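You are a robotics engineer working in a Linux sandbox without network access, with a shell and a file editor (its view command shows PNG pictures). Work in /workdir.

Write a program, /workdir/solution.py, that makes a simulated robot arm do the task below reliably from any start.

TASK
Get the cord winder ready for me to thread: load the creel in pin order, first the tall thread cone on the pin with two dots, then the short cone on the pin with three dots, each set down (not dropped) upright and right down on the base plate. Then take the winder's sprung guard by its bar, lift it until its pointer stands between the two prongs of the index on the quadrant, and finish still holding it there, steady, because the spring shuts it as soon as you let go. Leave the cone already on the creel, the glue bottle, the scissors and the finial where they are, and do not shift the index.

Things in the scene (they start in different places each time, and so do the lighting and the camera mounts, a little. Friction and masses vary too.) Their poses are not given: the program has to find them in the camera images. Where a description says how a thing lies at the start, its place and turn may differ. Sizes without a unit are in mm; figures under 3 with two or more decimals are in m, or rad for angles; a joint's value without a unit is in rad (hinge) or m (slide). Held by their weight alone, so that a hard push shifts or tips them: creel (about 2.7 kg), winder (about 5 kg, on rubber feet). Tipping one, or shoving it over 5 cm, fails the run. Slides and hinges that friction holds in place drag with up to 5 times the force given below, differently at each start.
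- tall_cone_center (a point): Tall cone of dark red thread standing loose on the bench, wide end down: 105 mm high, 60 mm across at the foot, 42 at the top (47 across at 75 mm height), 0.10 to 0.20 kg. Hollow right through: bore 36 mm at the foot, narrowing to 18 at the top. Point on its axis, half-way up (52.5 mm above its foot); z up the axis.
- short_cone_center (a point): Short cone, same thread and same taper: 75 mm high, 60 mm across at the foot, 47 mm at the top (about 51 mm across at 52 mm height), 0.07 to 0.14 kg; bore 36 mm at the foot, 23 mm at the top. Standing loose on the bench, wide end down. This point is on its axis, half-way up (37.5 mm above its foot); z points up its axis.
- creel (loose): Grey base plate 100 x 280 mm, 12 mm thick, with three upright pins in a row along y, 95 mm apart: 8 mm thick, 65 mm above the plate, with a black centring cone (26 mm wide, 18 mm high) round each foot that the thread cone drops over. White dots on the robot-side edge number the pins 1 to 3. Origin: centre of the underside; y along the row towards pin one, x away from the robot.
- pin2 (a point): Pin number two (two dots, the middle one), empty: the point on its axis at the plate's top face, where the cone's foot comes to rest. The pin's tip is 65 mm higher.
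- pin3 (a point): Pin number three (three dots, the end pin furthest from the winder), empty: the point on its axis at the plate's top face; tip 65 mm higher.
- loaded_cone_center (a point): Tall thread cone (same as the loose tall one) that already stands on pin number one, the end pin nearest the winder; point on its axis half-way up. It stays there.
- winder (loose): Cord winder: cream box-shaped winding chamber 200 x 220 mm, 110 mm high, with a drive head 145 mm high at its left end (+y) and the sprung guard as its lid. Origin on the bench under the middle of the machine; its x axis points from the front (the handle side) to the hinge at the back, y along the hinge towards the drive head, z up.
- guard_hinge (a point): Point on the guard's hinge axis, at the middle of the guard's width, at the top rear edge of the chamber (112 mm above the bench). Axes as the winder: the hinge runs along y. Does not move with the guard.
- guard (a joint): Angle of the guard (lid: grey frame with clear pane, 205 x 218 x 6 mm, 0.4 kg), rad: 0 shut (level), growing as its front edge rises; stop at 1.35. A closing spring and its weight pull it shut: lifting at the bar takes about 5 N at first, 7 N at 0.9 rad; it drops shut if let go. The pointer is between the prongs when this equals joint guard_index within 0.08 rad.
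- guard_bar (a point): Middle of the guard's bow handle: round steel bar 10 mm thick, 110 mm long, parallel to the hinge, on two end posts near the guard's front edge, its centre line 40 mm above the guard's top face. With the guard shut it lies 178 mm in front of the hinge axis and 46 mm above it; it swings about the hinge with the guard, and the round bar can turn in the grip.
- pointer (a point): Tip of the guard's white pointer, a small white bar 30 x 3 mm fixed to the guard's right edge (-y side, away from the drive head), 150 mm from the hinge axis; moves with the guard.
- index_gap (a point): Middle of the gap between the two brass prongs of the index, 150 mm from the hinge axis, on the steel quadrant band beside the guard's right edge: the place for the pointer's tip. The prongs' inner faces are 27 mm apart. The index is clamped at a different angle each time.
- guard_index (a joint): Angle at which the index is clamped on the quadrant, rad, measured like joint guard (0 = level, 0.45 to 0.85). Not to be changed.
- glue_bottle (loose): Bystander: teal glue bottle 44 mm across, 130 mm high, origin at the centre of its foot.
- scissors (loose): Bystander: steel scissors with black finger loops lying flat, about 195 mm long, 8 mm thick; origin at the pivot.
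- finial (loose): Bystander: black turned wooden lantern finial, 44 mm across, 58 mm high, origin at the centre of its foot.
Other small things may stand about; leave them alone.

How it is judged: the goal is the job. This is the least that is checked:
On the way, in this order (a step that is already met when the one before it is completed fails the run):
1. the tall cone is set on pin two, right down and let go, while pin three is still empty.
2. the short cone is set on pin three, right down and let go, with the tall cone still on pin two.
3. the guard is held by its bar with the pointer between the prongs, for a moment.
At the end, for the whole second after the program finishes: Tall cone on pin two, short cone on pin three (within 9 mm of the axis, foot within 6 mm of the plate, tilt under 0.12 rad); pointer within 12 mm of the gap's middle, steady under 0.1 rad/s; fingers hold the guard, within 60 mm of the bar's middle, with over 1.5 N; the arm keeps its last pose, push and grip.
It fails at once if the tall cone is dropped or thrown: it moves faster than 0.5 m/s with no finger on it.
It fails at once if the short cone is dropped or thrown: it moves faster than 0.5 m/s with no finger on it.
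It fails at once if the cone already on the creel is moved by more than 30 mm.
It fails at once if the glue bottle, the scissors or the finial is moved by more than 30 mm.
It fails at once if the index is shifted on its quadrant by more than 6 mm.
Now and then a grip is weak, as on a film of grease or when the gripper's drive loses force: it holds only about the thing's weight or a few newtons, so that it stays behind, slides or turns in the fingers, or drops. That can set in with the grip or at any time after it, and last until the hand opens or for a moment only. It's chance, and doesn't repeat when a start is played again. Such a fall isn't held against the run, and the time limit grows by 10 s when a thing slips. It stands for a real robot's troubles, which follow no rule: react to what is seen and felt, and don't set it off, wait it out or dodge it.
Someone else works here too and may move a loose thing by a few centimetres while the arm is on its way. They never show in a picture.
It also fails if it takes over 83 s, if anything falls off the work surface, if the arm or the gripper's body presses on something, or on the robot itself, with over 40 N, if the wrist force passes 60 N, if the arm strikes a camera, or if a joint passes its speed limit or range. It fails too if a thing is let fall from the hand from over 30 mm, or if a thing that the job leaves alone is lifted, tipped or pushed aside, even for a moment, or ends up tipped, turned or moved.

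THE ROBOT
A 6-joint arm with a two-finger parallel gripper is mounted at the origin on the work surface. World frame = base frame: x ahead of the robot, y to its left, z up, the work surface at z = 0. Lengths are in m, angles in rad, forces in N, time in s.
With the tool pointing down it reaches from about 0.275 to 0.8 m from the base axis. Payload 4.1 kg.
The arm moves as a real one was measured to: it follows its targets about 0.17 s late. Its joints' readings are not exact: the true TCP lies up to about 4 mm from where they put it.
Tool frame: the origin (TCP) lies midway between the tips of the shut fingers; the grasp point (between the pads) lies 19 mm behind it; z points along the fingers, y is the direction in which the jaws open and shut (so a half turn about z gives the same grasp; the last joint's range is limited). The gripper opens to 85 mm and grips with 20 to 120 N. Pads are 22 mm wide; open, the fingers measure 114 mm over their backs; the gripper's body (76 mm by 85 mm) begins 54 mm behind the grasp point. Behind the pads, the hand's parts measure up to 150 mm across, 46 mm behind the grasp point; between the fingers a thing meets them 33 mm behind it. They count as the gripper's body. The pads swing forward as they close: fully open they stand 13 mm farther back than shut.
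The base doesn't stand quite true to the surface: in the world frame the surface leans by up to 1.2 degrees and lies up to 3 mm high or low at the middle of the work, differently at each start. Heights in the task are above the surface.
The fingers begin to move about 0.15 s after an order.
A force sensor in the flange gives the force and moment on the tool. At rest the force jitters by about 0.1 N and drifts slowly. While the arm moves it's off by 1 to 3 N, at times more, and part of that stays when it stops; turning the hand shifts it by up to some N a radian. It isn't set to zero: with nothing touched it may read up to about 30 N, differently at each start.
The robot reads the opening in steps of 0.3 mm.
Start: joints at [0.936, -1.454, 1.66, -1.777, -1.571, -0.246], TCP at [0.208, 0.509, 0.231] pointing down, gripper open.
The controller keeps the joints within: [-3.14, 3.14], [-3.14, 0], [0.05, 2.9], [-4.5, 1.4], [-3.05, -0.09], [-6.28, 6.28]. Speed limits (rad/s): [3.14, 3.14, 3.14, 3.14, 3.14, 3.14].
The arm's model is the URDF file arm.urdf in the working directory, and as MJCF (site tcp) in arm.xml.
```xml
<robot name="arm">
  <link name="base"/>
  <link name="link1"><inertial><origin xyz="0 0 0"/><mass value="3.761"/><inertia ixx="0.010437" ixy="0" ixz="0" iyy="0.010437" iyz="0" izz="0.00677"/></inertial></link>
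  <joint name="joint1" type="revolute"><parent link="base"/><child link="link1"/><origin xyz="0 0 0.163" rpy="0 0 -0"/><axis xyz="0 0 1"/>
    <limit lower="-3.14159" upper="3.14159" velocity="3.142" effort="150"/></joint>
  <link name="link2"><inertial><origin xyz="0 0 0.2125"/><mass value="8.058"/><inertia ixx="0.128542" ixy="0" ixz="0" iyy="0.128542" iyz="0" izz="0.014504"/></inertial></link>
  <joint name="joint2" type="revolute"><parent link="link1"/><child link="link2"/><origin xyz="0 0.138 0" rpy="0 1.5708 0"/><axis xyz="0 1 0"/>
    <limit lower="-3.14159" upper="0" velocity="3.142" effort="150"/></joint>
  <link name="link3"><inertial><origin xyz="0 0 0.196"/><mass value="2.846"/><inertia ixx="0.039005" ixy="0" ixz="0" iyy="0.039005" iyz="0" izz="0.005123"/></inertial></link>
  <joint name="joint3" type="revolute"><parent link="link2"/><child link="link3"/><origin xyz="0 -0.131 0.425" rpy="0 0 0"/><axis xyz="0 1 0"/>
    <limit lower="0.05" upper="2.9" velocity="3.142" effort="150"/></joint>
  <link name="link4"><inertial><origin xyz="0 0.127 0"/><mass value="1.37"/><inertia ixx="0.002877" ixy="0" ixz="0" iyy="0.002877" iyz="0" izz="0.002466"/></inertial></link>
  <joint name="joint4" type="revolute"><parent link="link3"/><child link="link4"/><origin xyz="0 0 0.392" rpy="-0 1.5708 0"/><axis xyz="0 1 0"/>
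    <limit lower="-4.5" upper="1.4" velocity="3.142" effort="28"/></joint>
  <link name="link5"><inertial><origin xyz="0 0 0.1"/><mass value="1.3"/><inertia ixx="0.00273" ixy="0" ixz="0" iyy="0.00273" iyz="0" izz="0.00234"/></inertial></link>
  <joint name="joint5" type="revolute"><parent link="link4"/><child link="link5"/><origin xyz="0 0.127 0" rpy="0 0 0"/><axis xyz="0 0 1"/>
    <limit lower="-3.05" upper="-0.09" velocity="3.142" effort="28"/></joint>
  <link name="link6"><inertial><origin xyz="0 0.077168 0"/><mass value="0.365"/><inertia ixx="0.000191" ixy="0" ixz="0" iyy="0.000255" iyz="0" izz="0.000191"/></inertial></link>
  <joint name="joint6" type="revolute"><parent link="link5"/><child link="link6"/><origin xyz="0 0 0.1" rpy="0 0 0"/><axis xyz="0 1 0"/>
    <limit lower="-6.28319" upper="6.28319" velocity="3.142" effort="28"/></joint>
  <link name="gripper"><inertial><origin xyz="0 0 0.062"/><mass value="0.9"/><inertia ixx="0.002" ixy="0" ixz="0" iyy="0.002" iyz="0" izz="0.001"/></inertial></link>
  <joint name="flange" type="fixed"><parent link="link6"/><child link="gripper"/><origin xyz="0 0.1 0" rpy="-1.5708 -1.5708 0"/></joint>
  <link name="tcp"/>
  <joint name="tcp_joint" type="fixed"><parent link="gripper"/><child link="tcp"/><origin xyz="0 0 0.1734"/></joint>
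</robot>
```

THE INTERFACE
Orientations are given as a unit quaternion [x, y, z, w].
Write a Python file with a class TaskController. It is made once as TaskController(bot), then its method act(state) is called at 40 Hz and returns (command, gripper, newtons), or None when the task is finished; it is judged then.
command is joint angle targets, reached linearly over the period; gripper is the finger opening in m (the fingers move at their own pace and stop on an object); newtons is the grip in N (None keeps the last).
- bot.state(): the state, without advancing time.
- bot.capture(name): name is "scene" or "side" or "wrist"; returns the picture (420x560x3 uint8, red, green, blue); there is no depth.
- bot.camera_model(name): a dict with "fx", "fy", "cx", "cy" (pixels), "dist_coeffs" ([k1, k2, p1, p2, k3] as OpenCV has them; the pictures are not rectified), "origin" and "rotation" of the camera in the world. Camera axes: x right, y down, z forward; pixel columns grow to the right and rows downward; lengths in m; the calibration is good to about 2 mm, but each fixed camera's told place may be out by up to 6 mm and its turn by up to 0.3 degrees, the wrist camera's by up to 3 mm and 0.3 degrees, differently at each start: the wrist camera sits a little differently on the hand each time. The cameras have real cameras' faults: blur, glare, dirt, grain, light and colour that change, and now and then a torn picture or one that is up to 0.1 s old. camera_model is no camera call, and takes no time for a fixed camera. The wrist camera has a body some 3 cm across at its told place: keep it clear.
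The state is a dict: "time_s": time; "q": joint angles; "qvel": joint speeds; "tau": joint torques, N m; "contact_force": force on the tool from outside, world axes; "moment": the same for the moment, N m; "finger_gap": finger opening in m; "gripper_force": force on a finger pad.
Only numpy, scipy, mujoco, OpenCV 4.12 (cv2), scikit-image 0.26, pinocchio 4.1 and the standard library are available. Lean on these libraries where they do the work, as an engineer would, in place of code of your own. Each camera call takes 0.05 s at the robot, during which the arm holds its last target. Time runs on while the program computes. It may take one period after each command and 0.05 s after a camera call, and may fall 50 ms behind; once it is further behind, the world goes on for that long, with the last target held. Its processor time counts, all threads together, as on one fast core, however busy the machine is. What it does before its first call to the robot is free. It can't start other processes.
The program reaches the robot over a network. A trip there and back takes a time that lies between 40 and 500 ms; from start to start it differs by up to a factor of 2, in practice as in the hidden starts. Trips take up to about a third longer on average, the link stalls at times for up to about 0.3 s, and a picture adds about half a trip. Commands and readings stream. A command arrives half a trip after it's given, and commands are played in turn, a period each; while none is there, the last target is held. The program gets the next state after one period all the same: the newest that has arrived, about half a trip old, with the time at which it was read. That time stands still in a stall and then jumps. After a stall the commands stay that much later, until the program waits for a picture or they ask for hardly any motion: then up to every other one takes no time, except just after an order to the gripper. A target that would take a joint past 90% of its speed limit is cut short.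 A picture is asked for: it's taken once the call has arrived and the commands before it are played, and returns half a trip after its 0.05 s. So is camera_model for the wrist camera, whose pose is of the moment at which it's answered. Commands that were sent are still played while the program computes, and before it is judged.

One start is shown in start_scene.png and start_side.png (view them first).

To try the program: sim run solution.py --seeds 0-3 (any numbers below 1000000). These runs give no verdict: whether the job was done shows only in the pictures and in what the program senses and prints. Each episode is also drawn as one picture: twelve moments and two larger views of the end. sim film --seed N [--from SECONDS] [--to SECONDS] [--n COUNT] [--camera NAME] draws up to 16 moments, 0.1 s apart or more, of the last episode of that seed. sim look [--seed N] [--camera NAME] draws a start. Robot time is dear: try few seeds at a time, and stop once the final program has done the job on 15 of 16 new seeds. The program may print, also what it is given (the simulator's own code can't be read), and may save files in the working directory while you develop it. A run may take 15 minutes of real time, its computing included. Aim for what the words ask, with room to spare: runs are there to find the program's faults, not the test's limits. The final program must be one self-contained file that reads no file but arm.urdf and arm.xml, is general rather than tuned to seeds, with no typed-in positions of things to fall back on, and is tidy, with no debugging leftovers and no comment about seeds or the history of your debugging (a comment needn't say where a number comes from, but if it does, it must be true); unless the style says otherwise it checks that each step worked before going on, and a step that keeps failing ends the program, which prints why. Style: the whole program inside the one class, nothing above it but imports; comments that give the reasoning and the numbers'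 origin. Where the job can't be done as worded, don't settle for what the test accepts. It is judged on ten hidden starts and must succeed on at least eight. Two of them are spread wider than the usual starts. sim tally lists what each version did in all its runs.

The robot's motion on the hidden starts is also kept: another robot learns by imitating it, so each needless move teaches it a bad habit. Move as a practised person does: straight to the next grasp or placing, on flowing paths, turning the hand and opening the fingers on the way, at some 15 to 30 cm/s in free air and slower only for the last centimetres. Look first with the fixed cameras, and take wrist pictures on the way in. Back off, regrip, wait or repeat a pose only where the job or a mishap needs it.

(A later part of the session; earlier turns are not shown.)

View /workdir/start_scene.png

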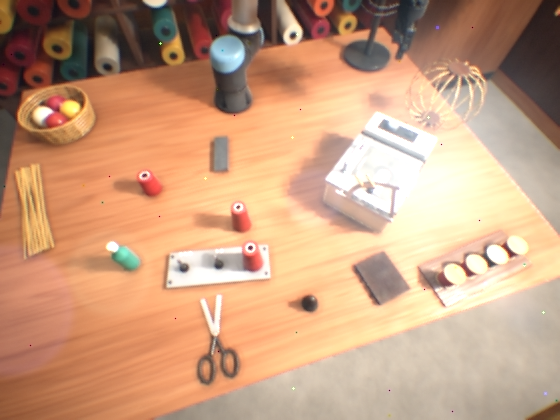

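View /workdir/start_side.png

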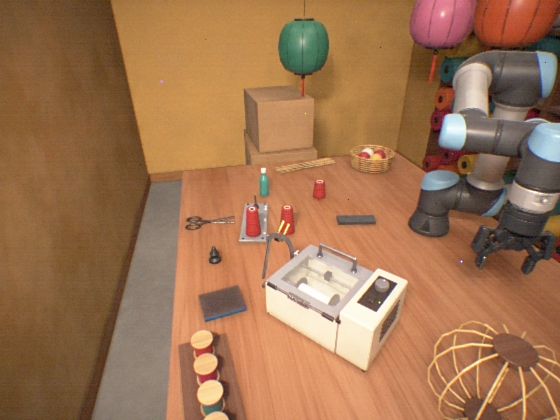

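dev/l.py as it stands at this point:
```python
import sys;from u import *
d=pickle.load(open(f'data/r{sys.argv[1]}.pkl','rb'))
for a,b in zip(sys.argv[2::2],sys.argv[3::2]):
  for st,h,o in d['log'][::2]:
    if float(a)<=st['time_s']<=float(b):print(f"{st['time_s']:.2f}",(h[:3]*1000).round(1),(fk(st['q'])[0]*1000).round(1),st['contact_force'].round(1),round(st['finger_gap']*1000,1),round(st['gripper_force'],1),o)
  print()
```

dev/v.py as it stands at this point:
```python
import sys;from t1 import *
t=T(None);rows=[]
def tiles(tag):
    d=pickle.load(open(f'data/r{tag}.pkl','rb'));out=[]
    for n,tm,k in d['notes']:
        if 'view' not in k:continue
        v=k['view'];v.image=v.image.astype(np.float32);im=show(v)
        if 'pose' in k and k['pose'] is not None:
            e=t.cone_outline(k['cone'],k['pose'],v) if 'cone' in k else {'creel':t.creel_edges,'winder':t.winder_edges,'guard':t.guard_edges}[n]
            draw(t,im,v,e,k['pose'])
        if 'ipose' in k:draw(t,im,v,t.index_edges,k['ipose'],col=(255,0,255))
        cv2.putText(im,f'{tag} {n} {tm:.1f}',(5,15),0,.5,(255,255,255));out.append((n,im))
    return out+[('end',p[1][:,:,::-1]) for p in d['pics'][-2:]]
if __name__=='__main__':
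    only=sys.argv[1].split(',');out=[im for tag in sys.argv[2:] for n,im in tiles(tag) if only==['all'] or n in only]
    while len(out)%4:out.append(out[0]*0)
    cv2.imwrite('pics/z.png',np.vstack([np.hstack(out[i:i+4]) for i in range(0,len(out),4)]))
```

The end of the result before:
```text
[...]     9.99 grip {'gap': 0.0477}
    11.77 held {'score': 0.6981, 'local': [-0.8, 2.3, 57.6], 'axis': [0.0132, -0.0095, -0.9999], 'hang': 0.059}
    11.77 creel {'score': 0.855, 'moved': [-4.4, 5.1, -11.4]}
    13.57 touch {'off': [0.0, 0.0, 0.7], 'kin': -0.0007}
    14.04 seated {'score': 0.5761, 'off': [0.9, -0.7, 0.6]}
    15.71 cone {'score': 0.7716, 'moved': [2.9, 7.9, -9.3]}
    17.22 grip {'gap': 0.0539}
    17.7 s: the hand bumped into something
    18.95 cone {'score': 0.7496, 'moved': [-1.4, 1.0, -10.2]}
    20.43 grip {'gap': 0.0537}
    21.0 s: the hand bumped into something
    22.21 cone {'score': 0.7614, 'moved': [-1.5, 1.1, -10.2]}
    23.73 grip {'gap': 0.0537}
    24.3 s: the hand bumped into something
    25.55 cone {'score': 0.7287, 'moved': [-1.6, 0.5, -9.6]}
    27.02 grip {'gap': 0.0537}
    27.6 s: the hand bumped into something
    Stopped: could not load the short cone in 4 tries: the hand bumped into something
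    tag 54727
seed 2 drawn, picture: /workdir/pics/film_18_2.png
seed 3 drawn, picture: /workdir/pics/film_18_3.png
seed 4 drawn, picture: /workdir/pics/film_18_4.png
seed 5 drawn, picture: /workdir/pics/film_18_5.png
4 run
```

```bash
cd /workdir; python dev/l.py 34646 5.6 6.4;  python dev/l.py 11234 8.9 9.6 12.9 13.5 16.0 17 21.4 23.2; python dev/v.py all 11234
```

View /workdir/pics/z.png

```text
5.60 [ 435.  -164.2   55.2] [ 434.9 -164.2   56.8] [ 1.1  5.4 -1.8] 78.0 0.0 0.0
5.65 [ 435.  -164.2   55.2] [ 434.9 -164.2   56.1] [ 1.2  5.  -1.9] 78.0 0.0 0.0
5.70 [ 435.  -164.2   55.2] [ 434.9 -164.2   55.7] [ 1.2  4.9 -1.5] 73.4 0.0 0.0
5.75 [ 435.  -164.2   55.2] [ 435.  -164.2   55.4] [ 1.   5.1 -1.5] 66.4 0.0 0.0
5.81 [ 435.  -164.2   55.2] [ 435.  -164.2   55.3] [ 1.2  5.1 -1.5] 58.0 0.0 0.0
5.85 [ 435.  -164.2   55.2] [ 435.  -164.2   55.2] [ 0.9  5.1 -1.3] 51.8 0.3 0.0
5.90 [ 435.  -164.2   55.3] [ 435.3 -164.4   55.6] [-1.8  6.7  9.1] 48.8 29.5 0.0
5.95 [ 435.  -164.2   56.4] [ 435.2 -164.4   55.6] [-1.5  6.8  8.2] 48.8 29.6 0.0
6.00 [ 435.  -164.2   59.6] [ 435.2 -164.4   55.6] [-1.2  6.7  7.9] 48.8 29.6 0.0
6.05 [ 435.1 -164.3   65.6] [ 435.2 -164.4   55.7] [-0.7  6.5  6.3] 48.8 29.8 0.0
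6.10 [ 435.1 -164.3   55.9] [ 435.1 -164.3   55.9] [ 1.5  5.2 -2. ] 48.8 30.8 0.078
6.14 [ 435.1 -164.3   55.9] [ 434.9 -164.2   56.5] [ 1.   4.9 -4.5] 48.8 31.0 0.078
6.20 [ 435.1 -164.3   55.9] [ 434.7 -164.1   59. ] [ 0.7  5.7 -3.4] 48.8 31.0 0.078
6.25 [ 435.1 -164.3   55.9] [ 435.3 -164.4   60.4] [ 1.3  4.7 -1.3] 48.8 31.1 0.078
6.31 [ 435.1 -164.3   55.9] [ 435.2 -164.4   59. ] [ 0.8  4.5 -3.3] 48.8 31.1 0.078
6.35 [ 435.1 -164.3   55.9] [ 435.1 -164.3   57.9] [ 0.6  4.3 -1.5] 53.4 0.0 0.078
6.40 [ 435.1 -164.3   56.4] [ 435.1 -164.3   57.1] [ 1.   4.4 -1.2] 60.4 0.0 0.078

8.92 [ 652.1 -124.3   65.8] [ 652.1 -124.3   69.1] [-0.1 -2.6 -0.9] 46.9 30.8 0.0
8.97 [ 652.1 -124.3   65.3] [ 652.1 -124.3   68.5] [ 0.4 -2.7 -1.1] 46.9 30.8 0.0
9.02 [ 652.1 -124.3   64.8] [ 652.1 -124.3   68. ] [ 0.3 -2.7 -0.9] 46.9 30.8 0.0
9.07 [ 652.1 -124.3   64.3] [ 652.1 -124.3   67.5] [ 0.2 -2.3 -0.9] 46.9 30.8 0.0
9.12 [ 652.1 -124.3   63.8] [ 652.1 -124.3   67. ] [ 0.3 -2.7 -0.9] 46.9 30.8 0.0
9.17 [ 652.1 -124.3   63.3] [ 652.1 -124.3   66.5] [ 0.  -2.7 -0.7] 46.9 30.8 0.0
9.22 [ 652.1 -124.3   66.3] [ 652.1 -124.3   66.2] [-2.5 -2.2  6.2] 46.9 31.7 0.078
9.27 [ 652.1 -124.3   66.3] [ 652.3 -124.4   66. ] [-3.8 -1.8 10.8] 46.9 32.2 0.078
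9.31 [ 652.1 -124.3   66.3] [ 652.4 -124.5   66. ] [-5.  -1.4 14.7] 46.9 32.7 0.078
9.37 [ 652.1 -124.3   66.3] [ 652.5 -124.5   65.8] [-6.6 -0.8 20. ] 46.9 33.4 0.078
9.42 [ 652.1 -124.3   66.3] [ 652.6 -124.6   66. ] [-5.4 -1.2 16.2] 46.9 32.9 0.078
9.47 [ 652.1 -124.3   66.3] [ 652.5 -124.5   66.1] [-2.1 -2.2  7.8] 46.9 31.8 0.078
9.52 [ 652.1 -124.3   66.3] [ 652.4 -124.4   66.1] [-0.1 -2.7 -0. ] 49.3 0.0 0.078

12.91 [ 535.  -260.3   18.9] [ 535.  -260.3   19.3] [ 0.1 -2.4  0.1] 69.9 0.0 0.0
12.96 [ 535.  -260.3   18.9] [ 535.  -260.3   19.1] [ 0.1 -2.6  0.2] 62.9 0.0 0.0
12.99 [ 535.  -260.3   18.9] [ 535.  -260.3   19. ] [ 0.  -2.5 -0. ] 58.0 0.0 0.0
13.06 [ 535.  -260.3   18.9] [ 535.2 -260.5   19.4] [-2.5 -0.9  7.7] 52.6 29.8 0.0
13.11 [ 535.  -260.3   19.4] [ 535.2 -260.5   19.4] [-2.1 -1.3  7.5] 52.6 29.9 0.0
13.16 [ 535.  -260.3   21.4] [ 535.2 -260.5   19.4] [-2.3 -1.1  7.6] 52.6 29.9 0.0
13.21 [ 535.1 -260.3   26. ] [ 535.2 -260.5   19.4] [-2.3 -0.9  7.9] 52.6 29.9 0.0
13.26 [ 535.4 -260.2   33.5] [ 535.2 -260.5   19.4] [-2.  -1.5  6.5] 52.6 30.0 0.0
13.31 [ 536.5 -259.6   43.2] [ 535.2 -260.4   19.6] [ 0.1 -2.5  0.8] 52.6 30.8 0.0
13.36 [ 539.2 -258.4   54. ] [ 535.  -260.3   20.2] [ 0.2 -2.6 -2. ] 52.6 31.2 0.0
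13.41 [ 543.5 -256.5   64.9] [ 534.8 -260.1   22.3] [-0.  -3.  -2.2] 52.6 31.2 0.0
13.46 [ 549.2 -253.9   75.6] [ 534.9 -260.    26.4] [ 0.2 -2.8 -2.3] 52.6 31.2 0.0

16.02 [ 634.1 -214.7   32.4] [ 634.  -214.7   37.6] [-0.2 -3.1 -1.2] 52.6 31.2 0.0
16.07 [ 634.1 -214.7   31.9] [ 634.1 -214.7   36.7] [-0.3 -2.8 -1.5] 52.6 31.2 0.0
16.12 [ 634.1 -214.7   31.4] [ 634.1 -214.7   36.1] [-0.3 -2.8 -1. ] 52.6 31.2 0.0
16.18 [ 634.1 -214.7   30.9] [ 634.1 -214.7   35.4] [ 0.2 -3.  -1. ] 52.6 31.2 0.0
16.22 [ 634.1 -214.7   30.4] [ 634.1 -214.7   35. ] [-0.1 -2.8 -0.5] 52.6 31.2 0.0
16.26 [ 634.1 -214.7   29.9] [ 634.1 -214.7   34.5] [-0.  -2.7 -0.2] 52.6 31.2 0.0
16.32 [ 634.1 -214.7   29.4] [ 634.1 -214.7   33.9] [ 0.1 -2.7 -0.6] 52.6 31.2 0.0
16.37 [ 634.1 -214.7   33.6] [ 634.1 -214.7   33.5] [-1.9 -1.8  6.4] 52.6 32.0 0.078
16.42 [ 634.1 -214.7   33.6] [ 634.3 -214.8   33.5] [-3.5 -1.3 10.9] 52.6 32.6 0.078
16.47 [ 634.1 -214.7   33.6] [ 634.5 -214.9   33.3] [-4.6 -0.5 15.3] 52.6 33.1 0.078
16.52 [ 634.1 -214.7   33.6] [ 634.6 -215.    33.2] [-5.9  0.1 19.7] 52.6 33.6 0.078
16.57 [ 634.1 -214.7   33.6] [ 634.8 -215.1   33.1] [-6.9  0.8 24.3] 52.6 34.2 0.078
16.62 [ 634.1 -214.7   33.6] [ 634.9 -215.2   33. ] [-8.4  1.5 28.8] 52.6 34.7 0.078
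16.66 [ 634.1 -214.7   33.6] [ 635.  -215.2   32.9] [-9.4  1.8 32.3] 52.6 35.2 0.078
16.72 [ 634.1 -214.7   33.6] [ 634.9 -215.2   33.3] [-2.8 -1.6 15.7] 52.6 33.0 0.078
16.77 [ 634.1 -214.7   33.6] [ 634.9 -215.2   33.5] [ 1.6 -3.7  5.9] 52.6 31.9 0.078
16.82 [ 634.1 -214.7   33.7] [ 634.4 -214.9   33.2] [-0.4 -2.8 -0.2] 58.3 0.0 0.078

21.41 [444.7 176.4 134.4] [444.7 176.3 134.9] [ 2.  -3.1  0.1] 36.6 0.0 0.0
21.46 [444.7 176.4 134.4] [444.7 176.4 134.7] [ 1.9 -3.1  0.4] 29.3 0.0 0.0
21.51 [444.7 176.4 134.4] [444.7 176.4 134.6] [ 1.9 -2.9  0.3] 21.7 0.0 0.0
21.56 [444.7 176.4 134.4] [444.7 176.4 134.5] [ 1.8 -2.8  0.3] 14.1 0.0 0.0
21.61 [444.7 176.4 134.4] [444.8 176.4 134.5] [ 2.1 -2.5  0.4] 8.7 31.4 0.0
21.66 [444.7 176.4 134.4] [444.8 176.4 134.5] [ 2.2 -2.5  0.8] 8.7 31.4 0.0
21.71 [444.8 176.4 134.7] [444.8 176.4 134.5] [ 2.4 -2.3  0.8] 8.7 31.5 0.0
21.76 [444.9 176.6 135.5] [444.8 176.4 134.5] [ 2.3 -2.4  0.9] 8.7 31.5 0.0
21.82 [445.3 176.9 137.4] [444.8 176.4 134.5] [ 2.2 -2.1  1.1] 8.7 31.5 0.0
21.86 [446.  177.5 140.6] [444.8 176.4 134.5] [ 2.6 -2.3  0.5] 8.7 31.4 0.0
21.90 [447.  178.5 145. ] [444.8 176.5 134.6] [ 3.  -2.3 -0.7] 8.7 31.3 0.0
21.96 [448.3 179.6 150.3] [444.8 176.5 135. ] [ 4.2 -2.5 -5.9] 8.7 30.9 0.0
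22.01 [449.8 181.  155.8] [445.  176.7 135.9] [ 4.8 -2.6 -6.5] 8.7 30.8 0.0
22.07 [451.4 182.5 161.4] [445.4 177.1 138.2] [ 3.8 -3.1 -7.3] 8.7 30.8 0.0
22.10 [453.2 184.1 166.9] [445.8 177.5 140.1] [ 2.6 -4.  -6.8] 8.7 30.8 0.0
22.16 [455.1 185.8 172.3] [446.7 178.3 144.4] [ 1.2 -5.4 -7.6] 8.7 30.8 0.0
22.20 [457.1 187.6 177.7] [447.6 179.1 148. ] [-0.6 -5.6 -6.5] 8.7 30.8 0.0
22.26 [459.3 189.6 182.9] [449.  180.4 153.7] [-3.  -6.8 -5.2] 8.7 30.8 0.0
22.31 [461.5 191.6 188. ] [450.4 181.7 158.8] [-5.2 -7.9 -4.6] 8.7 30.8 0.0
22.36 [463.9 193.7 193.1] [452.  183.2 164.1] [-7.2 -8.4 -3.2] 8.7 30.9 0.0
22.41 [466.1 195.8 197.7] [453.8 184.8 169.4] [ -9.  -10.   -2.3] 8.7 30.9 0.0
22.46 [468.  197.5 201.7] [455.7 186.5 174.7] [-10.9 -10.5  -0.7] 8.7 31.0 0.0
22.50 [469.4 198.8 204.6] [457.4 188.  179. ] [-11.9 -12.2   0.1] 8.7 31.1 0.0
22.55 [470.2 199.6 206.5] [459.5 189.9 184.3] [-12.2 -12.2   1.1] 8.7 31.1 0.0
22.61 [470.5 199.9 207.4] [462.  192.2 190.1] [-12.5 -12.3   2. ] 8.7 31.0 0.0
22.66 [470.5 199.9 207.7] [464.1 194.1 194.6] [-12.8 -11.4   2.6] 8.7 31.0 0.0
22.71 [470.4 199.9 207.9] [465.9 195.8 198.5] [-10.5 -10.    1.5] 8.7 30.7 0.0
22.75 [470.3 199.8 207.9] [467.2 197.  201.1] [-8.2 -8.9 -0.1] 8.7 30.5 0.0
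22.81 [470.3 199.8 207.9] [468.4 198.2 203.7] [-5.  -6.5 -3.6] 8.7 30.2 0.0
22.86 [470.3 199.8 207.9] [469.1 198.8 205.1] [-2.1 -5.7 -5.3] 8.7 30.0 0.0
22.91 [470.3 199.8 207.9] [469.5 199.2 206. ] [ 0.2 -4.4 -7.3] 8.7 29.8 0.0
22.96 [470.3 199.8 207.9] [469.7 199.4 206.4] [ 1.8 -4.  -8.5] 8.7 29.7 0.0
```

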